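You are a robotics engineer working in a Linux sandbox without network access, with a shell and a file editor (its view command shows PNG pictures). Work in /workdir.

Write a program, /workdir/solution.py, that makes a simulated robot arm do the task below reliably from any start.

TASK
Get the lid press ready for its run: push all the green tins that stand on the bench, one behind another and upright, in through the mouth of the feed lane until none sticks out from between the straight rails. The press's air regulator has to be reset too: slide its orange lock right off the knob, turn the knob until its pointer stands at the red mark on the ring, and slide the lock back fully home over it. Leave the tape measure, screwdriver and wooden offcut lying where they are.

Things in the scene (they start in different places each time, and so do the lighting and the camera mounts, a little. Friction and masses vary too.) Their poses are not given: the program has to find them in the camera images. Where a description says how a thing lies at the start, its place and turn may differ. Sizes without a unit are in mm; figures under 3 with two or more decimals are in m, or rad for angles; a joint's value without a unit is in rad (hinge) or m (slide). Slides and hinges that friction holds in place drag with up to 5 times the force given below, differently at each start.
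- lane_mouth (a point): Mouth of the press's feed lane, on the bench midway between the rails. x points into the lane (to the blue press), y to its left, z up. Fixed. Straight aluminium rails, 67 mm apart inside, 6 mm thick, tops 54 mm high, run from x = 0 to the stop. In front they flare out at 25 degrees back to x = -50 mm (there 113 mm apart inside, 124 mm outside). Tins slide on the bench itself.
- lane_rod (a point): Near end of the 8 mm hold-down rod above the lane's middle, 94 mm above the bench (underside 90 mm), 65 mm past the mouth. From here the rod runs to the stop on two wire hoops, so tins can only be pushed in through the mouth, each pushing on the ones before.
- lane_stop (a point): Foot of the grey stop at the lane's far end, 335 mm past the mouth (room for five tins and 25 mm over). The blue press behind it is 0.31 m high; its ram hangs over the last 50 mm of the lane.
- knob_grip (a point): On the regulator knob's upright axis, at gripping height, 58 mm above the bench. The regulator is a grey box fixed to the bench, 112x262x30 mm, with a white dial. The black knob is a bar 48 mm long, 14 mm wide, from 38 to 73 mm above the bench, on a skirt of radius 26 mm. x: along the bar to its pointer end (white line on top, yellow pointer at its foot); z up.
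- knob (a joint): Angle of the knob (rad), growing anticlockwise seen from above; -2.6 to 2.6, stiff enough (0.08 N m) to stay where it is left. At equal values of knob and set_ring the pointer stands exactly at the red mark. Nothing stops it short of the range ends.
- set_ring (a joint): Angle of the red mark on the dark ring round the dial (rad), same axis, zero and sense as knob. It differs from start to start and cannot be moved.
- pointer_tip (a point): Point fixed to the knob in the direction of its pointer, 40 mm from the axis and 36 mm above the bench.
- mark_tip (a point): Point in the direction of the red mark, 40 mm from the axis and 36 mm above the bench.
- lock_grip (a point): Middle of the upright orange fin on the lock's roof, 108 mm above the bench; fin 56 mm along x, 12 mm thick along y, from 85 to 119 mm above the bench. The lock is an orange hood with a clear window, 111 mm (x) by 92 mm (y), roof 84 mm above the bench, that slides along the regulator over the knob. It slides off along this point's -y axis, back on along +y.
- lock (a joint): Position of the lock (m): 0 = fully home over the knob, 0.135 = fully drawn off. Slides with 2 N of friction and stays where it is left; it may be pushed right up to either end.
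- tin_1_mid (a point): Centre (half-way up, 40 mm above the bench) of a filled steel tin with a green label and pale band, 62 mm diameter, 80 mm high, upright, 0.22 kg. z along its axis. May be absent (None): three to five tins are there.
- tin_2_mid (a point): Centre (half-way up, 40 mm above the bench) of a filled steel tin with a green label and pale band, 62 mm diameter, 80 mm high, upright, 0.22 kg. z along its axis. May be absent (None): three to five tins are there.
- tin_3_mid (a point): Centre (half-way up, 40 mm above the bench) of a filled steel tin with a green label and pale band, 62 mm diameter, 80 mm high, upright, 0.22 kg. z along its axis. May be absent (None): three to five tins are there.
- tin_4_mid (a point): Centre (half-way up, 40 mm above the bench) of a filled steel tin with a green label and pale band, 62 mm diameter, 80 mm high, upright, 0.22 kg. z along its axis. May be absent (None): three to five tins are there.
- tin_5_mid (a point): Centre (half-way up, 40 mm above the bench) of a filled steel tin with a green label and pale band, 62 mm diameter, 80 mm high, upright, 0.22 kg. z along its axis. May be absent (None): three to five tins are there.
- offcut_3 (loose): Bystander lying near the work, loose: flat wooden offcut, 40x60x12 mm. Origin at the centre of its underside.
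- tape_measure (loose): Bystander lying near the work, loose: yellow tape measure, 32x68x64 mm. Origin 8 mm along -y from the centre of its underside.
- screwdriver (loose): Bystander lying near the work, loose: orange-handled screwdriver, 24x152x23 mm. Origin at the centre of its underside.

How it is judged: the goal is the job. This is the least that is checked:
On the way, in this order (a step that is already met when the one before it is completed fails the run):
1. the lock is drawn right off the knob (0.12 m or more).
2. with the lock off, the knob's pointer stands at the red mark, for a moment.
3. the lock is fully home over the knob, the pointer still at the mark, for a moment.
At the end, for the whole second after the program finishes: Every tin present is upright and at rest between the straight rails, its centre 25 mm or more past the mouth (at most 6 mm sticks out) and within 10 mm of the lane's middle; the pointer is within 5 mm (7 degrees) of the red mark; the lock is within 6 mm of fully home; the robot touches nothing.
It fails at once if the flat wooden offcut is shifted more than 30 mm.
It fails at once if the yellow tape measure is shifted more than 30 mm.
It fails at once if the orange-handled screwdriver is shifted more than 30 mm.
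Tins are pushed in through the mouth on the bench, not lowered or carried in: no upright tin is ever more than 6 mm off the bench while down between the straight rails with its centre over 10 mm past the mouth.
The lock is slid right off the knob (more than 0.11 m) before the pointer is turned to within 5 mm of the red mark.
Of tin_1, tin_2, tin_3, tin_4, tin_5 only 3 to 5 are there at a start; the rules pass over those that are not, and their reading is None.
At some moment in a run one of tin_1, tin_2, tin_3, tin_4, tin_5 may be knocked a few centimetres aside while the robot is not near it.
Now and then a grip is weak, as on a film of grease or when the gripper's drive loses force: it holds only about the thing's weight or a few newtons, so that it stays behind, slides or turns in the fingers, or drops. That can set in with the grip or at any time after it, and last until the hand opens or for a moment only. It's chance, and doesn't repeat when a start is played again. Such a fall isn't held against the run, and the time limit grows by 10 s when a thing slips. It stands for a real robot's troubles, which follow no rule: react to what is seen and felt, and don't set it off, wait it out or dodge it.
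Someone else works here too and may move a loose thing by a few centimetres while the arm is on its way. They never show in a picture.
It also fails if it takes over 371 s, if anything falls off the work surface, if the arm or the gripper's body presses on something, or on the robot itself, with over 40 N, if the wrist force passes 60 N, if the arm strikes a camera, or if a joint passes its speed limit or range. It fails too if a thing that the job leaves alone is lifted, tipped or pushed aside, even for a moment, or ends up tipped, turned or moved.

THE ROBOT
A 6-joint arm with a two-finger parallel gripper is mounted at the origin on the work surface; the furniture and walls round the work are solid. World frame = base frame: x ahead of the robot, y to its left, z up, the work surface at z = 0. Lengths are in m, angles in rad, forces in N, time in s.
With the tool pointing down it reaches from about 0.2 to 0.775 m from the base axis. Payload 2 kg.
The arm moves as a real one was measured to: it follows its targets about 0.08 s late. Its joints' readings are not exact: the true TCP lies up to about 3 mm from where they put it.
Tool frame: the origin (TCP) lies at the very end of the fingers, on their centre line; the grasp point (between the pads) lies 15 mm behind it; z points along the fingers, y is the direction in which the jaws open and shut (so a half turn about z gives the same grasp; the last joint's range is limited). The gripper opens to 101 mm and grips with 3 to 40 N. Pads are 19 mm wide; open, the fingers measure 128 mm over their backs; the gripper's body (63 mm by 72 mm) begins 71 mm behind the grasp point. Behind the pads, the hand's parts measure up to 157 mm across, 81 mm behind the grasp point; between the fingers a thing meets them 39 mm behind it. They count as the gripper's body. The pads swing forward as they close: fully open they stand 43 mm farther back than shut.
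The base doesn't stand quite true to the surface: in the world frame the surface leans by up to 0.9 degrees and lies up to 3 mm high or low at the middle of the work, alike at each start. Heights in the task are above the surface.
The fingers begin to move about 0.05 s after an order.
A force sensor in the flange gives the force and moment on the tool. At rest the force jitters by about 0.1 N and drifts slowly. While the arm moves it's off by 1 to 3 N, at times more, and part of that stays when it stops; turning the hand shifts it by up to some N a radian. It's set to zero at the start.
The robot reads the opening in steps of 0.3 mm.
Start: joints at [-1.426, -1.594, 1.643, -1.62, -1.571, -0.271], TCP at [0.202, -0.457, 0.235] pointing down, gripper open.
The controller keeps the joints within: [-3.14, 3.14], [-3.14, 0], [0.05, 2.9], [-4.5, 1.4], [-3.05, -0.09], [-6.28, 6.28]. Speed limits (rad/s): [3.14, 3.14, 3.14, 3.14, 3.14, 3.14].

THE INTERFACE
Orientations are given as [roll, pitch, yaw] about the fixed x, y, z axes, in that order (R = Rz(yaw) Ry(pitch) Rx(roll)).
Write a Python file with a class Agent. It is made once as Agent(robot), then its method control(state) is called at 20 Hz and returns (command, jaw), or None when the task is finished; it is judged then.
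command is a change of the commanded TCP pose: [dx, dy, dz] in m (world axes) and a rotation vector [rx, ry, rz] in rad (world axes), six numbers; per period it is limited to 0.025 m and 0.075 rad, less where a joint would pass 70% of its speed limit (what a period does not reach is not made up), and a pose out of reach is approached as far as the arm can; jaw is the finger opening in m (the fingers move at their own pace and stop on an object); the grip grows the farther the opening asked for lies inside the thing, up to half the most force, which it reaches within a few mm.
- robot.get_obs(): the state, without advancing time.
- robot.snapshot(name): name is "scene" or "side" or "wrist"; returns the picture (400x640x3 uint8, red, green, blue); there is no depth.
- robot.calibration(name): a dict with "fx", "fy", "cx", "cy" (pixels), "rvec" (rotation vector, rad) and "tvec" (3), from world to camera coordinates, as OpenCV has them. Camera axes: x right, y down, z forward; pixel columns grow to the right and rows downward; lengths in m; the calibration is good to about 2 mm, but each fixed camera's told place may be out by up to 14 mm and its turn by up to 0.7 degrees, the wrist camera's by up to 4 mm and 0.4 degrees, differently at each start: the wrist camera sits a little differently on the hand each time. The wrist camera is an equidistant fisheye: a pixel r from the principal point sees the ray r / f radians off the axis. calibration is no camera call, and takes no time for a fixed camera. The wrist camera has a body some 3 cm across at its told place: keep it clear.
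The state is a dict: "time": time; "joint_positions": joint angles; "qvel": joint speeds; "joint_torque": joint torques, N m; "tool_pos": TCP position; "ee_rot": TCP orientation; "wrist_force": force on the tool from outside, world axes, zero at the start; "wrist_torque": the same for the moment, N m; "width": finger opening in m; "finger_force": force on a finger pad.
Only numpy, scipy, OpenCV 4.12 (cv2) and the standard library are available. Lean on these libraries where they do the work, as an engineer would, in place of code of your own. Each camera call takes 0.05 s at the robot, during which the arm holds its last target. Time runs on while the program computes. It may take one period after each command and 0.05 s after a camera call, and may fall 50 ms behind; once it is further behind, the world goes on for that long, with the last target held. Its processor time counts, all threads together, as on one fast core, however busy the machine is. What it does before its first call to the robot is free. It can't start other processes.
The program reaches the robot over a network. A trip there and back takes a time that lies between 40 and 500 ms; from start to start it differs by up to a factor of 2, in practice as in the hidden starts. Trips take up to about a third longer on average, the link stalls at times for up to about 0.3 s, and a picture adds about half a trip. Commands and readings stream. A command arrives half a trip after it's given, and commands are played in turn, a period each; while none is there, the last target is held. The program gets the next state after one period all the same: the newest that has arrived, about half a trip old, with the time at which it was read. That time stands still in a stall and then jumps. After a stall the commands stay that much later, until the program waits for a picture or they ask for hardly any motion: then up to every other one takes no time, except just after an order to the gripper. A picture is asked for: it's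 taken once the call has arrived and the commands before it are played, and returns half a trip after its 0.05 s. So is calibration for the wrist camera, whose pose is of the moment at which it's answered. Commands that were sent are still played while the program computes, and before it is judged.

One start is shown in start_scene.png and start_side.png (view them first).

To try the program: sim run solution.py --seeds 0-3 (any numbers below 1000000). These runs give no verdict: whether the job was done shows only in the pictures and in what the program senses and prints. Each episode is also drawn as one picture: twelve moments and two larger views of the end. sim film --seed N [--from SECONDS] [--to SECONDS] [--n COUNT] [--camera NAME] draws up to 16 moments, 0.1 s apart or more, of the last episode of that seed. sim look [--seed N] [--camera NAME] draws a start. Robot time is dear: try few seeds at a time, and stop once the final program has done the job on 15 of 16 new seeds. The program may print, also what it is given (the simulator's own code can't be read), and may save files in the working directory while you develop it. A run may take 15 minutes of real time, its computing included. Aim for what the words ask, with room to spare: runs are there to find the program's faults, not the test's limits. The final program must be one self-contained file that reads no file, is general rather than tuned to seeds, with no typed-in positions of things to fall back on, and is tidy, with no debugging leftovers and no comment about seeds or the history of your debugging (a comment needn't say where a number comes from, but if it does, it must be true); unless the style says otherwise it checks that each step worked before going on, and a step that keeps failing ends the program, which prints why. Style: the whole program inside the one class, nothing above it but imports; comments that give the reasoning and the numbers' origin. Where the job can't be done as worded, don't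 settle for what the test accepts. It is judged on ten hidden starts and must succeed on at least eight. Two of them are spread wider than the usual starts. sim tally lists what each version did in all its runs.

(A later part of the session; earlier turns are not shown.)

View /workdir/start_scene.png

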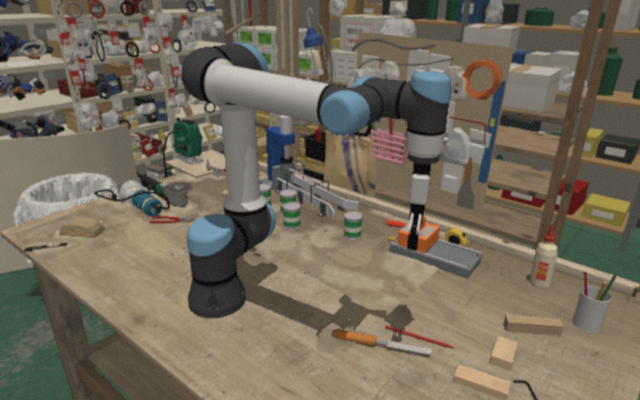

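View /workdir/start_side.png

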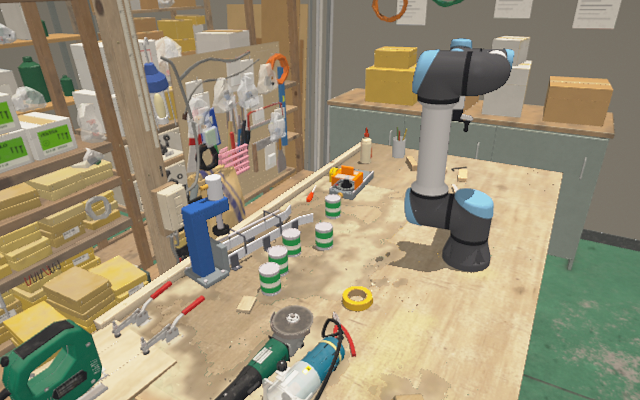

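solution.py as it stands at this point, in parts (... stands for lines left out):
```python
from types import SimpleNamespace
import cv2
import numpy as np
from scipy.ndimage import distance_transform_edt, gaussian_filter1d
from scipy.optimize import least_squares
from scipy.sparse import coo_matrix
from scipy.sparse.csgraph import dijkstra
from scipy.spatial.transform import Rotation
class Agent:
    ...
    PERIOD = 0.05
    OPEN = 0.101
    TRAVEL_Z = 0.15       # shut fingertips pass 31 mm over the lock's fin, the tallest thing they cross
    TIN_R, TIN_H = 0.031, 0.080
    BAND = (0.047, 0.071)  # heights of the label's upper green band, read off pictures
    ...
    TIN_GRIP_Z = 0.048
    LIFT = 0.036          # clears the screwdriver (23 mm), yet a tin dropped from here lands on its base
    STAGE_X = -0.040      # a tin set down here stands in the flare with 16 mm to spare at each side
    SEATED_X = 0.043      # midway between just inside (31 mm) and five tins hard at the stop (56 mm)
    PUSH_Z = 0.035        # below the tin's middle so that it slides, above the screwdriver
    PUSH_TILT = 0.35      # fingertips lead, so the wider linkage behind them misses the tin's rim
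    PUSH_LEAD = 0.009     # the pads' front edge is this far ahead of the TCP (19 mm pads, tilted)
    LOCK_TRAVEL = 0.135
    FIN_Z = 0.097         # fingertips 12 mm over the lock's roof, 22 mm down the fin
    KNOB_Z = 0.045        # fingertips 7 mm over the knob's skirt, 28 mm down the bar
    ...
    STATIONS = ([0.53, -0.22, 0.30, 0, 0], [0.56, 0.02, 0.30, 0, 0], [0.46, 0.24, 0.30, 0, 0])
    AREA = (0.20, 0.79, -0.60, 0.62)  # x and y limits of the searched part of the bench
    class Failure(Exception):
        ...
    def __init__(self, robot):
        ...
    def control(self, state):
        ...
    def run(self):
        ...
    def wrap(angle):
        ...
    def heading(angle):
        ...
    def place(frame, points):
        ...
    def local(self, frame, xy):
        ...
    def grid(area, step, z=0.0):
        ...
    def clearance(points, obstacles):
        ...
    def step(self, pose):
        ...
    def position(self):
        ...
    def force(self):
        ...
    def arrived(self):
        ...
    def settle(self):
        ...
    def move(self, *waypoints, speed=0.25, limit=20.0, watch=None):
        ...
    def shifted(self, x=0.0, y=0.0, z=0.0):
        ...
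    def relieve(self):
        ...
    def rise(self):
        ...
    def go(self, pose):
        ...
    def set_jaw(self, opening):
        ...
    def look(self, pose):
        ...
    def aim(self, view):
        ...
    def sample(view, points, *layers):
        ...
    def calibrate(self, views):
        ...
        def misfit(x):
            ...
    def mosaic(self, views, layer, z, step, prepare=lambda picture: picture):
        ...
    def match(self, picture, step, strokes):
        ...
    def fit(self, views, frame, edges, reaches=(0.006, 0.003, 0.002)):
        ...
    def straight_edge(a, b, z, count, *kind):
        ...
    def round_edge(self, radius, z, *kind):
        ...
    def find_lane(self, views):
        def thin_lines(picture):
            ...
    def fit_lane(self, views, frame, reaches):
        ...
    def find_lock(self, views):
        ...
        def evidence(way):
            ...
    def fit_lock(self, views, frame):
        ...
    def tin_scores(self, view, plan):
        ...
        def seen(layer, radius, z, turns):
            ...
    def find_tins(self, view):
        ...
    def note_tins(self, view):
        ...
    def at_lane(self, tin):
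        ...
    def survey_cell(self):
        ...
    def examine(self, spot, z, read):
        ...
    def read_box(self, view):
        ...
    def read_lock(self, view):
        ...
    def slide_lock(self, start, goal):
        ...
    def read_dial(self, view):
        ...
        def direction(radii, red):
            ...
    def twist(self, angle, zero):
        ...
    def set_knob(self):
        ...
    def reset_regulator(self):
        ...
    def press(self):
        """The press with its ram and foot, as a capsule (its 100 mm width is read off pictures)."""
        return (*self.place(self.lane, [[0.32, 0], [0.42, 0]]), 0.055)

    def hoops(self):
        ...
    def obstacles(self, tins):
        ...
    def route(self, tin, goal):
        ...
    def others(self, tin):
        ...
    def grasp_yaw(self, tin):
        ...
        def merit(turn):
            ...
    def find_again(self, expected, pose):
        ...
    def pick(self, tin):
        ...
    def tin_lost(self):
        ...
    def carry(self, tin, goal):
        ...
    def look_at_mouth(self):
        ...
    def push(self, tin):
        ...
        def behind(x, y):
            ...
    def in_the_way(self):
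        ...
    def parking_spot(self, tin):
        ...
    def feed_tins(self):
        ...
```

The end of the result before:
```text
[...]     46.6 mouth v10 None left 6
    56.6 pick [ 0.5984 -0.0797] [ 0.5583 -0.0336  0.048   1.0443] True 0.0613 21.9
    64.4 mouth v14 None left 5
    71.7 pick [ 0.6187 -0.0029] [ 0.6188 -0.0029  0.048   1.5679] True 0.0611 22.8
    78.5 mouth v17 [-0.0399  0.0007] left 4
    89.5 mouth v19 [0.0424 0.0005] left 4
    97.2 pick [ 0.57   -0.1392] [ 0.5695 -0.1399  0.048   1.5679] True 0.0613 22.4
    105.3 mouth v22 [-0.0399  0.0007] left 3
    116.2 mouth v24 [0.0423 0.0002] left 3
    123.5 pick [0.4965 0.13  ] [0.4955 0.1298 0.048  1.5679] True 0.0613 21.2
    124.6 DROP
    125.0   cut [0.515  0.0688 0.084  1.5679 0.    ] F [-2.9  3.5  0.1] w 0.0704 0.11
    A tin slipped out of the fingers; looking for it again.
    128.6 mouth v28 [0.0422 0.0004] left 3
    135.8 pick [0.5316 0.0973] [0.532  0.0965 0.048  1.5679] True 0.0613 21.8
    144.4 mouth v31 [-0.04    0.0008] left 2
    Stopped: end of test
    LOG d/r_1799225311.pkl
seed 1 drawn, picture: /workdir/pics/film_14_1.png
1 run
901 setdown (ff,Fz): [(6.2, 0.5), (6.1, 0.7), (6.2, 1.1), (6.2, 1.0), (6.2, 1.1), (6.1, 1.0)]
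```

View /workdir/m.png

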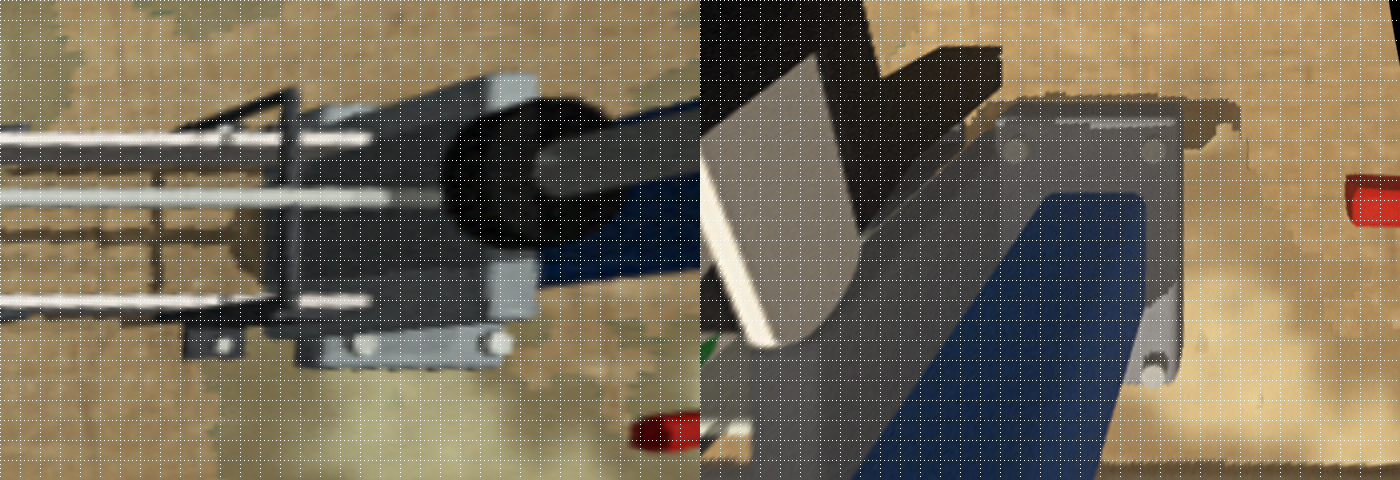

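```bash
cd /workdir; python3 - <<'E'
t=open('solution.py').read()
a='"""The press with its ram and foot, as a capsule (its 100 mm width is read off pictures)."""'
assert a in t
t=t.replace(a,'"""A capsule round the press, its ram and the stop (read off pictures; its foot is wider but low)."""')
open('solution.py','w').write(t)
E
cat solution.py | head -420
```

```bash
cd /workdir; tail -n +421 solution.py; awk 'length>120' solution.py | wc -l
```

```text
from types import SimpleNamespace

import cv2
import numpy as np
from scipy.ndimage import distance_transform_edt, gaussian_filter1d
from scipy.optimize import least_squares
from scipy.sparse import coo_matrix
from scipy.sparse.csgraph import dijkstra
from scipy.spatial.transform import Rotation


class Agent:
    """Resets the regulator, then feeds the tins into the lane, seeing with the wrist camera only.

    The job is one generator that yields a command per period. It works in the bench frame (the
    world frame levelled to the surface as the camera measures it). A hand pose is
    [x, y, z, yaw, tilt]: yaw is the direction of the camera's side of the hand, the jaws open at
    right angles to it, and tilt swings the fingertips forward towards that side. A thing's frame
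    is [x, y, yaw]. Sizes are the task's unless a comment says otherwise.
    """

    PERIOD = 0.05
    OPEN = 0.101
    TRAVEL_Z = 0.15       # shut fingertips pass 31 mm over the lock's fin, the tallest thing they cross

    TIN_R, TIN_H = 0.031, 0.080
    BAND = (0.047, 0.071)  # heights of the label's upper green band, read off pictures
    # At a tin's width the pads stand 12 mm back, so this puts the tips at 60 mm: over the 54 mm
    # rails, with 20 mm of tin between them.
    TIN_GRIP_Z = 0.048
    LIFT = 0.036          # clears the screwdriver (23 mm), yet a tin dropped from here lands on its base
    STAGE_X = -0.040      # a tin set down here stands in the flare with 16 mm to spare at each side
    SEATED_X = 0.043      # midway between just inside (31 mm) and five tins hard at the stop (56 mm)
    PUSH_Z = 0.035        # below the tin's middle so that it slides, above the screwdriver
    PUSH_TILT = 0.35      # fingertips lead, so the wider linkage behind them misses the tin's rim
    PUSH_LEAD = 0.009     # the pads' front edge is this far ahead of the TCP (19 mm pads, tilted)

    LOCK_TRAVEL = 0.135
    FIN_Z = 0.097         # fingertips 12 mm over the lock's roof, 22 mm down the fin
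    KNOB_Z = 0.045        # fingertips 7 mm over the knob's skirt, 28 mm down the bar

    # Camera stations (hand poses) that cover the bench within reach, all higher than the press.
    STATIONS = ([0.53, -0.22, 0.30, 0, 0], [0.56, 0.02, 0.30, 0, 0], [0.46, 0.24, 0.30, 0, 0])
    AREA = (0.20, 0.79, -0.60, 0.62)  # x and y limits of the searched part of the bench

    class Failure(Exception):
        """A step that kept failing."""

    def __init__(self, robot):
        self.robot = robot
        self.state = robot.get_obs()
        self.jaw = self.OPEN
        self.sent = np.array(self.state["tool_pos"]), Rotation.from_euler("xyz", self.state["ee_rot"])
        self.pose = np.r_[self.state["tool_pos"], self.state["ee_rot"][2], 0.0]
        self.bench_rot, self.bench_origin = Rotation.identity(), np.zeros(3)
        self.camera_error = np.zeros(6)   # shift and turn, in the camera's own axes
        self.force_bias = np.zeros(3)     # the sensor's offset that turns with the hand
        self.stale = 0                    # periods for which no new reading has come
        self.lane = self.regulator = None
        self.tins = []                    # centres of the tins that are not in the lane yet
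        self.vacant = []                  # spots where a close look showed no tin; a disc there is a stain
        self.tin_count = 0                # the most tins seen in one picture
        self.clutter = None               # where coloured tools lie on the bench
        self.job = self.run()

    def control(self, state):
        self.stale = self.stale + 1 if state["time"] == self.state["time"] else 0
        self.state = state
        command = next(self.job, None)
        return None if command is None else (command, self.jaw)

    def run(self):
        try:
            yield from self.survey_cell()
            yield from self.reset_regulator()
            yield from self.feed_tins()
        except self.Failure as why:
            print("Stopped:", why)
        yield from self.rise()
        yield from self.settle()

    # ------------------------------------------------------------------ plane geometry

    @staticmethod
    def wrap(angle):
        return (angle + np.pi) % (2 * np.pi) - np.pi

    @staticmethod
    def heading(angle):
        return np.stack([np.cos(angle), np.sin(angle)], -1)

    @staticmethod
    def place(frame, points):
        """Points (x, y and perhaps z) given in a frame, in bench coordinates."""
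        points = np.array(points, float)
        c, s = np.cos(frame[2]), np.sin(frame[2])
        points[..., :2] = points[..., :2] @ [[c, s], [-s, c]] + frame[:2]
        return points

    def local(self, frame, xy):
        return self.place([0, 0, -frame[2]], np.asarray(xy) - frame[:2])

    @staticmethod
    def grid(area, step, z=0.0):
        x, y = np.meshgrid(np.arange(area[0], area[1], step), np.arange(area[2], area[3], step))
        return np.stack([x, y, np.full_like(x, z)], -1)

    @staticmethod
    def clearance(points, obstacles):
        """Distance from each point to the nearest obstacle; these are (end, end, radius) capsules."""
        nearest = np.full(points.shape[:-1], np.inf)
        for a, b, radius in obstacles:
            along = np.clip((points - a) @ (b - a) / max((b - a) @ (b - a), 1e-12), 0, 1)
            gap = np.linalg.norm(points - a - along[..., None] * (b - a), axis=-1) - radius
            nearest = np.minimum(nearest, gap)
        return nearest

    # ------------------------------------------------------------------ motion and touch

    def step(self, pose):
        """The command that takes the target from where it was last sent to this pose."""
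        self.pose = np.array(pose, float)
        position = self.bench_origin + self.bench_rot.apply(self.pose[:3])
        turn = self.bench_rot * Rotation.from_euler("xyz", [np.pi, -self.pose[4], self.pose[3]])
        command = np.r_[position - self.sent[0], (turn * self.sent[1].inv()).as_rotvec()]
        self.sent = position, turn
        return command

    def position(self):
        return self.bench_rot.inv().apply(self.state["tool_pos"] - self.bench_origin)

    def force(self):
        turn = Rotation.from_euler("xyz", self.state["ee_rot"])
        return self.state["wrist_force"] - turn.apply(self.force_bias)

    def arrived(self):
        turn = Rotation.from_euler("xyz", self.state["ee_rot"]) * self.sent[1].inv()
        return np.linalg.norm(self.state["tool_pos"] - self.sent[0]) < 0.002 and turn.magnitude() < 0.01

    def settle(self):
        """Waits (2 s at most) until the readings show the arm standing still at its target."""
        still = 0
        for _ in range(40):
            yield np.zeros(6)
            still = still + 1 if self.arrived() and np.abs(self.state["qvel"]).max() < 0.01 else 0
            if still >= 2:
                return

    def move(self, *waypoints, speed=0.25, limit=20.0, watch=None):
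        """Follows straight lines through the poses. Returns False if cut short, which it is when
        the force changes by more than limit or when watch() turns true."""
        path = np.vstack([self.pose, *waypoints])
        legs = np.diff(path, axis=0)
        # 1.1 rad/s is about three quarters of the most that a command may turn.
        times = np.maximum(np.linalg.norm(legs[:, :3], axis=1) / speed, np.hypot(legs[:, 3], legs[:, 4]) / 1.1)
        clock = np.r_[0, np.cumsum(times + 1e-6)]
        # Averaging an even pace over 0.1 to 0.4 s gives ramps of 0.6 m/s2 or so at both ends.
        ramp = 8 if speed > 0.1 else 4 if speed > 0.02 else 2
        pace = np.convolve(np.ones(int(clock[-1] / self.PERIOD) + 1), np.ones(ramp))
        zero = self.force()
        for t in np.cumsum(pace) / pace.sum() * clock[-1]:
            # Slow moves expect contact, so they don't run on blind while the link stalls.
            while speed <= 0.05 and self.stale >= 2:
                yield np.zeros(6)
            yield self.step([np.interp(t, clock, column) for column in path.T])
            if np.linalg.norm(self.force() - zero) > limit or (watch and watch()):
                return False
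        return True

    def shifted(self, x=0.0, y=0.0, z=0.0):
        return self.pose + [x, y, z, 0, 0]

    def relieve(self):
        """Takes back the commands that were under way when a contact was felt."""
        yield from self.move(np.r_[self.position(), self.pose[3:]], speed=0.06, limit=np.inf)

    def rise(self):
        if self.pose[2] < self.TRAVEL_Z:
            yield from self.move(self.shifted(z=self.TRAVEL_Z - self.pose[2]), limit=np.inf)

    def go(self, pose):
        """Moves through free space: up to travel height, across, and down to the pose."""
        pose = np.array(pose, float)
        corners = [np.r_[p[:2], max(p[2], self.TRAVEL_Z), p[3:]] for p in (self.pose, pose)]
        for _ in range(3):
            if not (yield from self.move(*corners, pose, limit=30.0)):
                yield from self.relieve()
                raise self.Failure("the hand met something where the way should be free")
            yield from self.settle()
            if self.arrived():
                return
            # The controller dropped part of the motion (joint speed or reach): go on from the readings.
            self.sent = np.array(self.state["tool_pos"]), Rotation.from_euler("xyz", self.state["ee_rot"])
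            self.pose[:3], corners = self.position(), []
        raise self.Failure(f"the arm cannot reach {pose[:3].round(3)}")

    def set_jaw(self, opening):
        """Orders an opening and waits until the fingers are there or have stopped on something."""
        self.jaw = opening
        widths = []
        for _ in range(50):
            yield np.zeros(6)
            if not self.stale:
                widths.append(self.state["width"])
            stopped = len(widths) > 12 and np.ptp(widths[-4:]) < 0.0005
            if stopped or abs(self.state["width"] - opening) < 0.001:
                return

    # ------------------------------------------------------------------ pictures

    def look(self, pose):
        """Goes to a pose and returns the view from there."""
        yield from self.go(pose)
        image = self.robot.snapshot("wrist")
        view = SimpleNamespace(image=image, told=self.robot.calibration("wrist"))
        # Ratios of colours hardly change in the arm's shadow, where brightness falls by half.
        r, g, b = cv2.split(image.astype(np.float32) + 8)
        view.green = np.clip(((g - np.maximum(r, b)) / g - 0.05) / 0.15, 0, 1)  # labels
        view.warm = np.clip(((r - b) / r - 0.58) / 0.16, 0, 1)                  # orange, red, yellow
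        view.metal = np.log(b / r)                                              # grey against wood
        view.bright = np.log(r + g + b)
        # The hand is black, apart from its linkage in the bottom quarter of the picture.
        hand = np.uint8(cv2.blur(image, (3, 3)).max(axis=2) < 26)
        hand[:200], hand[305:] = 0, 1
        view.clear = np.float32(cv2.dilate(hand, np.ones((7, 7))) == 0)
        self.aim(view)
        return view

    def aim(self, view):
        """Works out the camera's corrected pose in the bench frame."""
        told = Rotation.from_rotvec(np.ravel(view.told["rvec"])).inv()
        eye = told.apply(self.camera_error[:3] - np.ravel(view.told["tvec"]))
        view.eye = self.bench_rot.inv().apply(eye - self.bench_origin)
        view.axes = (self.bench_rot.inv() * told * Rotation.from_rotvec(self.camera_error[3:])).as_matrix()

    @staticmethod
    def sample(view, points, *layers):
        """The named layers' values where a 2-D array of points appears in the fisheye picture."""
        ray = np.float32(points - view.eye) @ np.float32(view.axes)
        off_axis = np.hypot(ray[..., 0], ray[..., 1]) + np.float32(1e-9)
        scale = np.arctan2(off_axis, ray[..., 2]) / off_axis
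        u = np.float32(view.told["cx"] + view.told["fx"] * scale * ray[..., 0])
        v = np.float32(view.told["cy"] + view.told["fy"] * scale * ray[..., 1])
        return [cv2.remap(getattr(view, name), u, v, cv2.INTER_LINEAR) for name in layers]

    def calibrate(self, views):
        """Finds the camera's mounting error and the bench's plane: with both right, a mark in the
        wood lands on the same spot from every view, whichever way the hand is turned."""
        step = 0.0015
        plan = self.grid(self.AREA, step)
        textures, masks = [], []
        for view in views:
            bright, clear = self.sample(view, plan, "bright", "clear")
            grain = cv2.GaussianBlur(bright, (0, 0), 1) - cv2.GaussianBlur(bright, (0, 0), 5)
            textures.append(np.uint8(128 + 120 * np.tanh(grain / 0.06)))
            masks.append(cv2.erode(np.uint8(clear > 0.99), np.ones((21, 21))))
        pairs, spots = [], []
        for i, j in zip(*np.triu_indices(len(views), 1)):
            here = cv2.goodFeaturesToTrack(textures[i], 150, 0.01, 14, mask=masks[i] & masks[j], blockSize=9)
            if here is None:
                continue
            there = cv2.calcOpticalFlowPyrLK(textures[i], textures[j], here, None, winSize=(21, 21), maxLevel=2)[0]
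            for a, b in zip(here[:, 0], there[:, 0]):
                if np.linalg.norm(a - b) * step > 0.018:  # more than the stated errors can explain
                    continue
                patches = cv2.getRectSubPix(textures[i], (21, 21), a), cv2.getRectSubPix(textures[j], (21, 21), b)
                if cv2.matchTemplate(*patches, cv2.TM_CCOEFF_NORMED)[0, 0] > 0.75:
                    pairs.append((i, j))
                    spots.append(plan[0, 0] + step * np.array([[*a, 0], [*b, 0]]))
        if len(pairs) < 40:
            raise self.Failure("too little of the bench's grain is visible to calibrate the camera")
        axes = np.array([view.axes for view in views])[np.array(pairs)]
        eyes = np.array([view.eye for view in views])[np.array(pairs)]
        rays = np.einsum("nkji,nkj->nki", axes, np.array(spots) - eyes)
        middle = np.mean(spots, axis=(0, 1))

        def misfit(x):
            eye = eyes + axes @ x[:3]
            ray = np.einsum("nkij,nkj->nki", axes, rays @ Rotation.from_rotvec(x[3:6]).as_matrix().T)
            normal = np.r_[-x[7:], 1]
            hit = eye + ray * ((middle + [0, 0, x[6]] - eye) @ normal / (ray @ normal))[..., None]
            # Weak priors settle what the views can't tell apart (camera height and bench height).
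            return 1000 * np.r_[(hit[:, 0, :2] - hit[:, 1, :2]).ravel(), 0.3 * x[:3], 0.15 * x[3:6], 0.1 * x[6:]]

        x = np.zeros(9)
        for loss in ("soft_l1", "cauchy"):  # shadows and raised things give false matches
            x = least_squares(misfit, x, loss=loss, f_scale=0.5, x_scale=1e-3, max_nfev=25).x
        self.camera_error = x[:6]
        self.bench_rot = Rotation.from_rotvec([x[8], -x[7], 0])
        self.bench_origin = middle + [0, 0, x[6]] - self.bench_rot.apply(middle)
        self.pose[:3] = self.position()
        for view in views:
            self.aim(view)

    def mosaic(self, views, layer, z, step, prepare=lambda picture: picture):
        """Mean top view of a layer at height z; things at that height coincide, others smear."""
        plan = self.grid(self.AREA, step, z)
        total = count = 0
        for view in views:
            picture, clear = self.sample(view, plan, layer, "clear")
            clear = cv2.erode(clear, np.ones((3, 3)))
            total, count = total + prepare(picture) * clear, count + clear
        return np.float32(total / np.maximum(count, 1))

    def match(self, picture, step, strokes):
        """The frame in which weighted line strokes (end, end, weight) best fit a mosaic."""
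        counts = [int(np.linalg.norm(np.subtract(a, b)) / step) + 2 for a, b, _ in strokes]
        points = np.vstack([np.linspace(a, b, n) for (a, b, _), n in zip(strokes, counts)])
        weights = np.repeat([w for _, _, w in strokes], counts)
        best = (-np.inf, None)
        for yaw in np.radians(np.arange(-180, 180, 2.5)):
            cells = np.rint(self.place([0, 0, yaw], points) / step).astype(int)
            corner = np.minimum(cells.min(axis=0), 0)
            kernel = np.zeros((np.maximum(cells.max(axis=0), 0) - corner + 1)[::-1], np.float32)
            np.add.at(kernel, tuple((cells - corner).T[::-1]), weights)
            score = cv2.filter2D(picture, -1, kernel, anchor=tuple(map(int, -corner)), borderType=cv2.BORDER_CONSTANT)
            _, top, _, (i, j) = cv2.minMaxLoc(score)
            if top > best[0]:
                best = top, np.array([self.AREA[0] + i * step, self.AREA[2] + j * step, yaw])
        return best[1]

    def fit(self, views, frame, edges, reaches=(0.006, 0.003, 0.002)):
        """Moves a frame until its model's edges lie on the pictures' edges.

        An edge is (points, outward normals, layer, contrast, side). Going outward the layer falls by
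        at least contrast (rises, if that is negative). Side +1 or -1 keeps only the points whose normal
        is turned to or from the camera. Returns the frame and the share of visible points that fit.
        """
        frame = np.array(frame, float)
        for reach in reaches:
            offsets = np.arange(-reach - 0.001, reach + 0.0011, 0.00025)
            rows, shifts, visible = [], [], 0
            for view in views:
                for points, normals, layer, contrast, side in edges:
                    p, n = self.place(frame, points), self.place([0, 0, frame[2]], normals)
                    lines = p[:, None] + offsets[:, None] * np.c_[n, np.zeros(len(n))][:, None]
                    values, clear = self.sample(view, lines, layer, "clear")
                    facing = np.sum((view.eye - p)[:, :2] * n, axis=1) / (view.eye[2] - p[:, 2])
                    # A wall must lean 0.25 into view to show its pattern; under 0.02 it doesn't show.
                    usable = (clear.min(axis=1) > 0.99) & {1: facing > 0.25, -1: facing < 0.02, 0: True}[side]
                    slope = -gaussian_filter1d(values / contrast, 3, axis=1, order=1, mode="nearest")[:, 4:-4]
                    found = usable & (slope.max(axis=1) > 0.1)  # about a step of one contrast
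                    arm = p[:, :2] - frame[:2]
                    rows.append(np.c_[n, arm[:, 0] * n[:, 1] - arm[:, 1] * n[:, 0]][found])
                    shifts.append(offsets[4:-4][slope.argmax(axis=1)][found])
                    visible += usable.sum()
            rows, shifts = np.vstack(rows), np.concatenate(shifts)
            if len(shifts) < 8:
                return frame, 0.0
            # The last rows keep still what the edges leave free, such as the turn of a circle.
            rows, shifts = np.vstack([rows, np.diag([0.1, 0.1, 0.01])]), np.r_[shifts, 0, 0, 0]
            result = least_squares(lambda x: rows @ x - 1000 * shifts, np.zeros(3), jac=lambda x: rows.copy(),
                                   loss="cauchy", f_scale=250 * reach, max_nfev=15)
            frame += result.x / 1000
        return frame, np.sum(np.abs(result.fun[:-3]) < 1.2) / visible

    @staticmethod
    def straight_edge(a, b, z, count, *kind):
        """Edge from a to b, with the outside on its right."""
        run = np.subtract(b, a) / np.linalg.norm(np.subtract(b, a))
        return (np.linspace([*a, z], [*b, z], count), np.tile([run[1], -run[0]], (count, 1)), *kind)

    def round_edge(self, radius, z, *kind):
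        normals = self.heading(np.linspace(0, 2 * np.pi, 60, endpoint=False))
        return (np.c_[radius * normals, np.full(60, z)], normals, *kind)

    # ------------------------------------------------------------------ finding things

    def find_lane(self, views):
        def thin_lines(picture):
            return np.clip(cv2.morphologyEx(picture, cv2.MORPH_TOPHAT, np.ones((7, 7))), 0, 0.2)

        strokes = []
        for s in (1, -1):
            # The flares alone fix the place along the lane, so they count treble.
            for a, b, weight in (((0, s * 0.0365), (0.26, s * 0.0365), 1), ((0, s * 0.0365), (-0.05, s * 0.0595), 3)):
                strokes.append((a, b, weight))
                strokes += [(np.add(a, (0, d)), np.add(b, (0, d)), -weight / 2) for d in (0.013, -0.013)]
        frame = self.match(self.mosaic(views, "metal", 0.05, 0.003, thin_lines), 0.003, strokes)
        return self.fit_lane(views, frame, (0.012, 0.008, 0.004, 0.002))

    def fit_lane(self, views, frame, reaches):
        edges = []
        for s in (1, -1):
            for y, flare_y, way in ((0.0335, 0.0568, s), (0.0395, 0.0634, -s)):
                flare = np.linspace((0, s * y), (-0.05, s * flare_y), 9)
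                for a, b, count in (((0.005, s * y), (0.26, s * y), 30), (flare[7], flare[1], 20)):
                    # Only the top edges turned from the camera stand against the bench.
                    edges.append(self.straight_edge(*(a, b)[::way], 0.054, count, "metal", 0.06, -1))
        frame, share = self.fit(views, frame, edges, reaches)
        if share < 0.3:
            raise self.Failure("the feed lane is not to be seen")
        return frame

    def find_lock(self, views):
        # From above the lock's orange frame is an H (sizes read off pictures).
        strokes = [((x, -0.044), (x, 0.044), w) for s in (1, -1) for x, w in ((s * 0.047, 1), (s * 0.068, -0.5))]
        strokes += [((-0.04, 0), (0.04, 0), 1)] + [((-0.025, y), (0.025, y), -0.5) for y in (-0.03, 0.03, -0.06, 0.06)]
        frame = self.match(self.mosaic(views, "warm", 0.084, 0.004), 0.004, strokes)

        def evidence(way):
            """The grey box runs on towards -y; the brass air fitting sticks out at +y."""
            box = self.place(way, self.grid((-0.03, 0.031, -0.18, -0.12), 0.01, 0.03))
            fitting = self.place(way, self.grid((-0.004, 0.005, 0.072, 0.09), 0.004, 0.018))
            return sum(self.sample(view, box, "metal")[0].mean() * self.sample(view, box, "clear")[0].mean()
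                       + self.sample(view, fitting, "warm")[0].mean() for view in views)

        frame = max(frame, frame + [0, 0, np.pi], key=evidence)
        frame[2] = self.wrap(frame[2])
        return self.fit_lock(views, frame)

    def fit_lock(self, views, frame):
        edges = [self.straight_edge((-0.05, -0.0455), (0.05, -0.0455), 0.084, 20, "warm", 0.4, -1)]
        for s in (1, -1):
            sides = [((s * 0.055, -s * 0.04), (s * 0.055, s * 0.04), 20),
                     ((s * 0.052, s * 0.0455), (s * 0.042, s * 0.0455), 5),
                     ((-s * 0.042, s * 0.0455), (-s * 0.052, s * 0.0455), 5),
                     ((s * 0.0395, s * 0.038), (s * 0.0395, s * 0.014), 6),
                     ((s * 0.0395, -s * 0.014), (s * 0.0395, -s * 0.038), 6)]
            edges += [self.straight_edge(a, b, 0.084, count, "warm", 0.4, -1) for a, b, count in sides]
```

```text
        frame, share = self.fit(views, frame, edges, (0.01, 0.005, 0.002))
        if share < 0.4:
            raise self.Failure("the regulator's lock is not to be seen")
        return frame

    def tin_scores(self, view, plan):
        """How much a tin standing at each spot of a plan would look like the view (1 at best),
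        judged by its label and judged by its lid."""
        to_eye = view.eye[:2] - plan[..., :2]
        bearing, distance = np.arctan2(to_eye[..., 1], to_eye[..., 0]), np.linalg.norm(to_eye, axis=-1)
        lean = (distance - self.TIN_R) / (view.eye[2] - self.TIN_H)
        shown = np.arccos(self.TIN_R / np.maximum(distance, self.TIN_R))  # half the wall that is in view

        def seen(layer, radius, z, turns):
            rings = [np.dstack([plan[..., :2] + radius * self.heading(bearing + a), plan[..., 2] + z]) for a in turns]
            return np.array([self.sample(view, ring, layer)[0] for ring in rings])

        # From the side a tin shows green on its upper band, and none on the pale band or the lid.
        label = (seen("green", self.TIN_R, np.mean(self.BAND), [k * shown for k in (-0.7, -0.35, 0, 0.35, 0.7)]).mean(0)
                 - 0.4 * seen("green", self.TIN_R, 0.039, [k * shown for k in (-0.3, 0, 0.3)]).mean(0)
                 - seen("green", 0.028, self.TIN_H, (-0.9, 0, 0.9)).mean(0)
                 - seen("green", 0.018, self.TIN_H, (0, np.pi)).mean(0))
        # From right above it shows only its lid, greyer than the wood all the way round.
        turns = np.linspace(0, 2 * np.pi, 12, endpoint=False)
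        rim = seen("metal", 0.026, self.TIN_H, turns) - seen("metal", 0.036, self.TIN_H, turns)
        lid = (2 * np.clip(rim / 0.06, 0, 1).mean(0) - 1) * seen("clear", 0.026, self.TIN_H, turns).min(0)
        lid *= self.clearance(plan[..., :2], [(spot, spot, 0.015) for spot in self.vacant]) > 0
        # Beyond a lean of 1.6 (58 degrees) tins hide one another and are too small to place.
        return label * (lean > 0.1) * (lean < 1.6), lid * (lean < 0.2)

    def find_tins(self, view):
        """Centres of the upright tins in a view: a 3 mm search, a 1 mm search, then an edge fit."""
        plan = self.grid(self.AREA, 0.003)
        score = np.maximum(*self.tin_scores(view, plan))
        edges = [self.round_edge(self.TIN_R, self.TIN_H, "metal", 0.05, -1),
                 self.round_edge(self.TIN_R, self.BAND[0], "green", 0.4, 1),
                 self.round_edge(self.TIN_R, self.BAND[1], "green", -0.4, 1)]
        tins = []
        while score.max() > 0.4:
            guess = plan.reshape(-1, 3)[score.argmax()]
            close = guess + self.grid((-0.005, 0.0051, -0.005, 0.0051), 0.001)
            label, lid = self.tin_scores(view, close)
            best = np.maximum(label, lid).argmax()
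            frame, share = self.fit([view], close.reshape(-1, 3)[best], edges, (0.004, 0.003, 0.002))
            upright = share > 0.7 - 0.4 * max(label.flat[best], 0)  # a bare disc needs more proof
            if upright:
                tins.append(frame[:2])
            score[np.linalg.norm(plan - guess, axis=-1) < (0.052 if upright else 0.012)] = 0
        return tins

    def note_tins(self, view):
        """Updates the list of tins outside the lane from a view; returns all tins that it shows."""
        seen = self.find_tins(view)
        self.tin_count = max(self.tin_count, len(seen))
        unseen = [old for old in self.tins if all(np.linalg.norm(old - tin) > 0.055 for tin in seen)]
        self.tins = [tin for tin in seen + unseen if not self.at_lane(tin)]
        return seen

    def at_lane(self, tin):
        """Whether a tin is in the lane, or so placed in the flare that a push takes it in."""
        x, y = self.local(self.lane, tin)
        return -0.07 < x < 0.45 and abs(y) < (0.025 if x < 0 else 0.055)

    def survey_cell(self):
        # Two more views with the hand turned show the camera's mounting error.
        stations = [[0.54, -0.17, 0.24, -1.3, 0], *self.STATIONS, [0.54, -0.03, 0.24, np.pi / 2, 0]]
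        views, turns, forces = [], [], []
        for station in stations:
            views.append((yield from self.look(station)))
            turns.append(Rotation.from_euler("xyz", self.state["ee_rot"]).as_matrix()[:2, :2])
            forces.append(self.state["wrist_force"][:2])
        # The force sensor's zero shifts as the hand turns: a constant offset in the hand's axes.
        model = np.vstack([np.c_[turn, np.eye(2)] for turn in turns])
        self.force_bias[:2] = np.linalg.lstsq(model, np.concatenate(forces), rcond=None)[0][:2]
        self.calibrate(views)
        self.lane = self.find_lane(views)
        self.regulator = self.find_lock(views)
        for view in views:
            self.note_tins(view)
        self.clutter = self.mosaic(views, "warm", 0.015, 0.005) > 0.6
        if not self.tins:
            raise self.Failure("no tins are to be seen")

    # ------------------------------------------------------------------ the regulator

    def examine(self, spot, z, read):
        """Returns read(view) of a spot on the regulator, seen from nearly straight above. The camera
        is 92 mm out from the TCP (its calibration) and sees little beyond the vertical, so it stands
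        30 mm past the spot. If glare or a shadow spoils the reading, it tries from elsewhere."""
        for x, y, up in ((0, 0, 0), (0.03, 0.025, 0.03), (0.03, -0.025, 0.06)):
            xy = self.place(self.regulator, np.add(spot, (x - 0.062, y)))
            view = yield from self.look([*xy, z + up, self.regulator[2], 0])
            try:
                return read(view)
            except self.Failure as why:
                failure = why
        raise failure

    def read_box(self, view):
        """The regulator's frame: at the knob's axis, with the lock's axes. The lock may start some way
        off home, so the place along the slide comes from the box's ends (read off pictures)."""
        ends = [((-0.045, -0.1965), (0.045, -0.1965)), ((0.048, 0.0615), (0.018, 0.0615)),
                ((-0.018, 0.0615), (-0.048, 0.0615))]
        edges = [self.straight_edge(a, b, 0.03, 15, "metal", 0.06, 0) for a, b in ends]
        lock = np.r_[self.fit_lock([view], self.regulator)[:2], self.regulator[2]]
        guesses = [[*self.place(lock, [0, travel]), lock[2]] for travel in (0, 0.008, 0.016, 0.024)]
        box, share = max((self.fit([view], guess, edges) for guess in guesses), key=lambda fit: fit[1])
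        if share < 0.3:
            raise self.Failure("the regulator's box is not to be seen")
        return np.r_[self.place(lock, [0, self.local(lock, box[:2])[1]]), lock[2]]

    def read_lock(self, view):
        """Where the lock stands on its slide (0 is home), and where its fin is on the bench."""
        travels = np.arange(-0.01, self.LOCK_TRAVEL + 0.01, 0.002)
        rim = np.array([[x, y, 0.084] for x in (-0.047, 0.047) for y in np.linspace(-0.045, 0.045, 19)])
        cover = self.sample(view, self.place(self.regulator, rim - travels[:, None, None] * [0, 1, 0]), "warm")[0]
        guess = self.place(self.regulator, [0, -travels[cover.mean(axis=1).argmax()]])
        fin = self.fit_lock([view], [*guess, self.regulator[2]])[:2]
        return -self.local(self.regulator, fin)[1], fin

    def slide_lock(self, start, goal):
        """Slides the lock to one end. The fingers straddle the fin without gripping it, so one pad
        pushes it and an error in the slide's direction puts no side load on the arm."""
        way = self.heading(self.regulator[2] - np.pi / 2) * np.sign(goal - start)
        travel, fin = yield from self.examine((0, -start), 0.17, self.read_lock)
        for _ in range(4):
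            self.jaw = 0.034
            yield from self.go([*fin, self.TRAVEL_Z - 0.015, self.regulator[2], 0])
            if (yield from self.move(self.shifted(z=self.FIN_Z - self.pose[2]), speed=0.03, limit=8.0)):
                yield from self.set_jaw(0.016)
                zero = self.force()
                # Briskly up to 5 mm short of the end (the pad first closes a 2 mm gap), against at
                # most 10 N of friction; then creeping, as the stop is some 7 N/mm stiff and is felt
                # a round trip late, until it adds 5 N to the drag.
                yield from self.move(self.shifted(*way * max(abs(goal - travel) - 0.003, 0)), speed=0.05, limit=22.0)
                yield from self.settle()
                drag = np.clip((zero - self.force())[:2] @ way, 2.0, 12.0)
                yield from self.move(self.shifted(*way * 0.012), speed=0.004,
                                     watch=lambda: (zero - self.force())[:2] @ way > drag + 5.0)
                self.jaw = 0.034
            yield from self.relieve()
            yield from self.set_jaw(0.034)
            travel, fin = yield from self.examine((0, -goal), 0.17, self.read_lock)
            if abs(travel - goal) < (0.006 if goal else 0.003):
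                print(f"Lock at {1000 * travel:.1f} mm.")
                return
        raise self.Failure(f"the lock stays at {1000 * travel:.0f} mm and won't go to {1000 * goal:.0f} mm")

    def read_dial(self, view):
        """Angles of the pointer and of the red mark from the regulator's x axis. The gap in the dial's
        scale, which the knob can't pass, faces -x, so their plain difference is the turn to make."""
        view.clear[:] = 1  # what is black on the dial is the knob, not the hand
        # Radii read off pictures: white dial 43.3 mm, yellow pointer to 39 mm, red mark 39 to 48 mm.
        frame, share = self.fit([view], self.regulator, [self.round_edge(0.0433, 0.032, "bright", 0.3, 0)])
        if share < 0.5:
            raise self.Failure("the dial is not to be seen")
        self.regulator[:2] = frame[:2]
        angles = np.radians(np.arange(-180, 180, 0.25))

        def direction(radii, red):
            rings = np.array([np.c_[r * self.heading(angles), np.full(len(angles), 0.036)] for r in radii])
            colour, warm = self.sample(view, self.place(self.regulator, rings), "image", "warm")
            # Green is about 0.15 of red in the mark and 0.85 in the pointer.
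            profile = np.mean(warm * ((colour[..., 1] < 0.5 * colour[..., 0]) == red), axis=0)
            if profile.max() < 0.5:
                raise self.Failure(f"the {'red mark' if red else 'pointer'} is not to be seen")
            peak = angles[gaussian_filter1d(profile, 8).argmax()]
            return np.average(angles, weights=profile * (np.abs(angles - peak) < 0.2))

        return direction(np.linspace(0.029, 0.036, 8), False), direction(np.linspace(0.0425, 0.046, 5), True)

    def twist(self, angle, zero):
        """Turns the gripped knob at 0.6 rad/s, giving way sideways so as to stay on its axis."""
        zero_torque = self.state["wrist_torque"][2]
        pace = np.convolve(np.ones(int(abs(angle) / 0.6 / self.PERIOD) + 1), np.ones(6))
        for share in pace / pace.sum():
            load = (self.force() - zero)[:2]
            size = np.linalg.norm(load)
            # The knob needs 0.4 N m at most; much more is the end of its range.
            if size > 35.0 or abs(self.state["wrist_torque"][2] - zero_torque) > 1.2:
                return
            # 0.1 mm/s per N beyond the sensor's 3 N of error is stable at 7 N/mm and 1 s of delay.
            give = 1e-4 * self.PERIOD * load * max(0.0, 1 - 3.0 / max(size, 1e-6))
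            yield self.step(self.pose + [*give, 0, share * angle, 0])

    def set_knob(self):
        lag = 0.015  # the bar trails the fingers by about this angle; each turn measures it anew
        pointer, mark = yield from self.examine((0, 0), 0.14, self.read_dial)
        for _ in range(6):
            error = mark - pointer
            if abs(error) < np.radians(2.0):
                break
            turn = error + np.sign(error) * lag
            # Of the grips half a turn apart, take the one that keeps the last joint mid-range.
            yaw = self.regulator[2] + pointer
            yaw -= np.pi * np.round((yaw + turn / 2 - self.regulator[2]) / np.pi)
            self.jaw = 0.04
            yield from self.go([*self.regulator[:2], 0.10, yaw, 0])
            if (yield from self.move(self.shifted(z=self.KNOB_Z - self.pose[2]), speed=0.04, limit=8.0)):
                yield from self.settle()
                zero = self.force()
                yield from self.set_jaw(0.0)
                yield from self.twist(turn, zero)
                yield from self.settle()
            else:
                yield from self.relieve()
            yield from self.set_jaw(0.04)
            yield from self.rise()
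            before = pointer
            pointer, mark = yield from self.examine((0, 0), 0.14, self.read_dial)
            shortfall = abs(turn) - abs(pointer - before)
            if 0 < shortfall < 0.15:  # more than this is a slip, which says nothing about the next turn
                lag = shortfall
        if abs(mark - pointer) > np.radians(4.0):
            raise self.Failure(f"the pointer stays {np.degrees(mark - pointer):.0f} degrees from the mark")
        print(f"Pointer {np.degrees(pointer - mark):.1f} degrees from the mark.")

    def reset_regulator(self):
        self.regulator = yield from self.examine((0, 0), 0.17, self.read_box)
        yield from self.slide_lock(0.0, self.LOCK_TRAVEL)
        yield from self.set_knob()
        yield from self.slide_lock(self.LOCK_TRAVEL, 0.0)

    # ------------------------------------------------------------------ the tins

    def press(self):
        """A capsule round the press, its ram and the stop (read off pictures; its foot is wider but low)."""
        return (*self.place(self.lane, [[0.32, 0], [0.42, 0]]), 0.055)

    def hoops(self):
        """The rod and its hoops, which stand as high as the open fingers."""
        return (*self.place(self.lane, [[0.11, 0], [0.33, 0]]), 0.047)

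    def obstacles(self, tins):
        """All that a tin carried low could hit. What reaches up to the fingers counts 10 mm larger."""
        rails = [(*self.place(self.lane, [[0, s * 0.0365], end]), 0.003)
                 for s in (1, -1) for end in ([-0.05, s * 0.06], [0.335, s * 0.0365])]
        lane = (*self.place(self.lane, [[0.04, 0], [0.335, 0]]), 0.035)
        regulator = (*self.place(self.regulator, [[0, 0.03], [0, -0.15]]), 0.07)
        tall = [self.hoops(), self.press()] + [(tin, tin, self.TIN_R) for tin in tins]
        return rails + [lane, regulator] + [(a, b, radius + 0.01) for a, b, radius in tall]

    def route(self, tin, goal):
        """Cheapest way (and its cost) to carry a tin low to the goal, keeping off solid things and,
        where that is cheap, off the coloured tools that it only just clears."""
        step = 0.005
        plan = self.grid(self.AREA, step)[..., :2]
        room = self.clearance(plan, self.obstacles(self.others(tin))) - self.TIN_R
        tools = distance_transform_edt(~self.clutter) * step - self.TIN_R
        cost = (1 + (np.maximum(0.02 - room, 0) / 0.004) ** 2 + 200 * (room < 0.004) + 8 * (tools < 0.008)).ravel()
        index = np.arange(cost.size).reshape(room.shape)
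        links = [(index[:, :-1], index[:, 1:], 1), (index[:-1], index[1:], 1),
                 (index[:-1, :-1], index[1:, 1:], 2 ** 0.5), (index[:-1, 1:], index[1:, :-1], 2 ** 0.5)]
        a, b, length = (np.concatenate([np.broadcast_to(link[k], link[0].shape).ravel() for link in links])
                        for k in range(3))
        graph = coo_matrix((length * (cost[a] + cost[b]), (a, b)), shape=(cost.size, cost.size))
        plan = plan.reshape(-1, 2)
        node, end = (np.linalg.norm(plan - p, axis=1).argmin() for p in (tin, goal))
        costs, towards = dijkstra(graph, directed=False, indices=end, return_predecessors=True)
        nodes = [node]
        while nodes[-1] != end:
            nodes.append(towards[nodes[-1]])
        return costs[node], np.vstack([tin, gaussian_filter1d(plan[nodes], 1.5, axis=0, mode="nearest")[1:-1], goal])

    def others(self, tin):
        return [other for other in self.tins if np.linalg.norm(other - tin) > 0.02]

    def grasp_yaw(self, tin):
        """The hand's turn that leaves most room round the fingers and the camera, preferring the
        turn in which the tin is set down. The camera never swings across to the press's side."""
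        fixtures = [self.hoops(), self.press(), (self.regulator[:2], self.regulator[:2], 0.072)]
        tins = [(other, other, self.TIN_R) for other in self.others(tin)]
        # Outlines of the open linkage, and of the pads once closing has swung them below the lids.
        linkage = [[x, y] for x in (-0.015, 0.015) for y in (-0.078, -0.05, 0.05, 0.078)]
        pads = [[x, y] for x in (-0.01, 0.01) for y in (-0.06, -0.035, 0.035, 0.06)]

        def merit(turn):
            hand = [*tin, self.lane[2] + turn]
            camera = self.clearance(self.place(hand, [0.092, 0]), [self.press()]) - 0.035
            solid = min(self.clearance(self.place(hand, linkage), fixtures).min(), camera, 0.02)
            loose = min(self.clearance(self.place(hand, pads), tins).min(), 0.015)
            return 4 * solid + loose - 0.002 * abs(turn)

        side = np.sign(self.local(self.lane, tin)[1])
        return self.lane[2] + max(side * np.radians(np.arange(-30, 136, 15)), key=merit)

    def find_again(self, expected, pose):
        """Looks from a pose for the tin last seen at a spot. Returns where it is now, or None."""
        self.tins = self.others(expected)
        seen = self.note_tins((yield from self.look(pose)))
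        near = [tin for tin in seen if np.linalg.norm(tin - expected) < 0.09 and not self.at_lane(tin)]
        if not near:
            self.vacant.append(expected)
        return min(near, key=lambda tin: np.linalg.norm(tin - expected), default=None)

    def pick(self, tin):
        """Closes the fingers on the tin near this spot. Returns whether they hold it."""
        self.jaw = self.OPEN
        for _ in range(3):
            tin = yield from self.find_again(tin, [*tin, self.TRAVEL_Z - 0.03, self.grasp_yaw(tin), 0])
            if tin is None:
                return False
            if np.linalg.norm(tin - self.pose[:2]) > 0.02:  # it has been moved: choose the turn anew
                continue
            # Wide open, the fingertips stay above the tins even at gripping height, so a last look
            # from there is safe and catches a tin that was moved on the way down.
            if not (yield from self.move([*tin, self.TIN_GRIP_Z, *self.pose[3:]], speed=0.09, limit=10.0)):
                yield from self.relieve()
                return False
            tin = yield from self.find_again(tin, self.pose)
            if tin is None:
                return False
            if np.linalg.norm(tin - self.pose[:2]) < 0.008:
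                yield from self.move(self.shifted(*(tin - self.pose[:2])), speed=0.06)
                yield from self.set_jaw(0.05)
                return not self.tin_lost()
        return False

    def tin_lost(self):
        return abs(self.state["width"] - 2 * self.TIN_R) > 0.005

    def carry(self, tin, goal):
        """Takes a tin to the goal and stands it there. After a slip, finds where it was left."""
        if not (yield from self.pick(tin)):
            yield from self.set_jaw(self.OPEN)
            return
        self.tins = self.others(self.pose[:2])
        _, path = self.route(self.pose[:2], goal)
        yaws = np.linspace(self.pose[3], self.lane[2], len(path))
        poses = [[*p, self.TIN_GRIP_Z + self.LIFT, yaw, 0] for p, yaw in zip(path, yaws)]
        clear = yield from self.move(self.shifted(z=self.LIFT), speed=0.08, limit=12.0, watch=self.tin_lost)
        clear = clear and (yield from self.move(*poses, speed=0.11, limit=12.0, watch=self.tin_lost))
        if not clear and not self.tin_lost():
            yield from self.relieve()
        yield from self.settle()
        slipped = self.tin_lost()
        if not slipped:
            # The tin may have crept down between the pads and meet the bench early. That is felt a
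            # round trip late, so the grip is eased (it measured 17 N per mm) to let the pads slide.
            self.jaw = 2 * self.TIN_R - 0.0004
            hanging = self.force()[2]
            yield from self.move(self.shifted(z=self.TIN_GRIP_Z + 0.001 - self.pose[2]), speed=0.014,
                                 watch=lambda: self.force()[2] > hanging + 5.0)
        yield from self.set_jaw(self.OPEN)
        if slipped:
            print("A tin slipped out of the fingers; looking for it again.")
            yield from self.find_again(self.pose[:2], [*self.pose[:2], self.TRAVEL_Z, *self.pose[3:]])
        elif not self.at_lane(self.pose[:2]):
            self.tins.append(self.pose[:2])

    def look_at_mouth(self):
        """The hindmost tin at the mouth in lane coordinates, or None. Seen from beside the lane, where
        its label shows over the rail and the bench's height doesn't bear on its depth in the lane."""
        side = np.sign(self.local(self.lane, [0, 0])[1])
        self.jaw = self.OPEN
        view = yield from self.look([*self.place(self.lane, [-0.03, 0.1 * side]), self.TRAVEL_Z, self.lane[2], 0])
        inside = [self.local(self.lane, tin) for tin in self.note_tins(view) if self.at_lane(tin)]
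        return min(inside, key=lambda tin: tin[0], default=None)

    def push(self, tin):
        """Pushes the tin at this place in the lane's frame, and those before it, with shut fingertips."""
        def behind(x, y):
            return [*self.place(self.lane, [x - self.TIN_R - self.PUSH_LEAD, y]), self.PUSH_Z, self.lane[2], self.PUSH_TILT]

        start = behind(tin[0] - 0.012, tin[1])
        self.jaw = 0.0
        view = yield from self.look(np.add(start, [0, 0, 0.065, 0, 0]))
        if any(np.linalg.norm(other - start[:2]) < self.TIN_R + 0.014 for other in self.note_tins(view)):
            return  # a tin has been moved to where the fingers would come down
        if (yield from self.move(start, speed=0.05, limit=8.0)):
            yield from self.settle()
            zero = self.force()
            # Five tins weigh 11 N, so a push of 22 N means a jam or the stop.
            for x, speed in ((self.SEATED_X - 0.01, 0.035), (self.SEATED_X, 0.012)):
                if not (yield from self.move(behind(max(x, tin[0]), 0), speed=speed,
                                             watch=lambda: np.linalg.norm(self.force() - zero) > 22.0)):
                    break
            else:
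                yield from self.settle()
            yield from self.relieve()
            yield from self.move(self.shifted(*-0.015 * self.heading(self.lane[2]), 0.005), speed=0.08, limit=np.inf)
        else:
            yield from self.relieve()

    def in_the_way(self):
        """The tins that stand where the staged tin or the pushing hand has to go."""
        corridor = (*self.place(self.lane, [[-0.115, 0], [self.STAGE_X, 0]]), 0.04)
        return [tin for tin in self.tins if self.clearance(tin, [corridor]) < self.TIN_R]

    def parking_spot(self, tin):
        """The nearest free spot well away from the mouth."""
        plan = self.grid(self.AREA, 0.005)[..., :2]
        corridor = (*self.place(self.lane, [[-0.115, 0], [0, 0]]), 0.06)
        room = np.minimum(self.clearance(plan, [corridor] + self.obstacles(self.others(tin))),
                          distance_transform_edt(~self.clutter) * 0.005)
        free = plan[(room > 0.06) & (np.linalg.norm(plan, axis=-1) < np.linalg.norm(self.lane[:2]))]
        return free[np.linalg.norm(free - tin, axis=1).argmin()]

    def feed_tins(self):
        """Looks at the mouth, does the one thing that is next, and looks again, so that a knock or a
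        slip is met like any other state of the bench."""
        view = yield from self.look([*self.place(self.lane, [0.0, 0]), self.TRAVEL_Z, self.lane[2], 0])
        self.lane = self.fit_lane([view], self.lane, (0.005, 0.003, 0.002))
        stage = self.place(self.lane, [self.STAGE_X, 0])
        pushes = fetches = fed = 0
        searched = False
        while pushes <= 4 and fetches <= 6:
            last = yield from self.look_at_mouth()
            sticks_out = last is not None and last[0] < self.TIN_R + 0.004
            blocking = self.in_the_way()
            if len(blocking) > (0 if sticks_out else 1):
                tin = min(blocking, key=lambda t: self.local(self.lane, t)[0])
                fetches += 1
                yield from self.carry(tin, self.parking_spot(tin))
            elif sticks_out:
                fed += fetches > 0 or fed == 0
                pushes, fetches = pushes + 1, 0
                yield from self.push(last)
            elif self.tins:
                pushes, fetches, searched = 0, fetches + 1, False
                yield from self.carry(min(blocking or self.tins, key=lambda t: self.route(t, stage)[0]), stage)
            elif not searched:
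                for station in self.STATIONS[::-1]:
                    self.note_tins((yield from self.look(station)))
                searched = True
            elif last is None or fed < self.tin_count:
                raise self.Failure(f"{fed} of {self.tin_count} tins were fed, and no other upright tin is to be seen")
            else:
                print(f"{fed} tins in the lane, the last with its centre {1000 * last[0]:.0f} mm past the mouth.")
                return
        raise self.Failure("a tin won't go into the lane" if pushes > 4 else "a tin could not be brought to the mouth")
1
```

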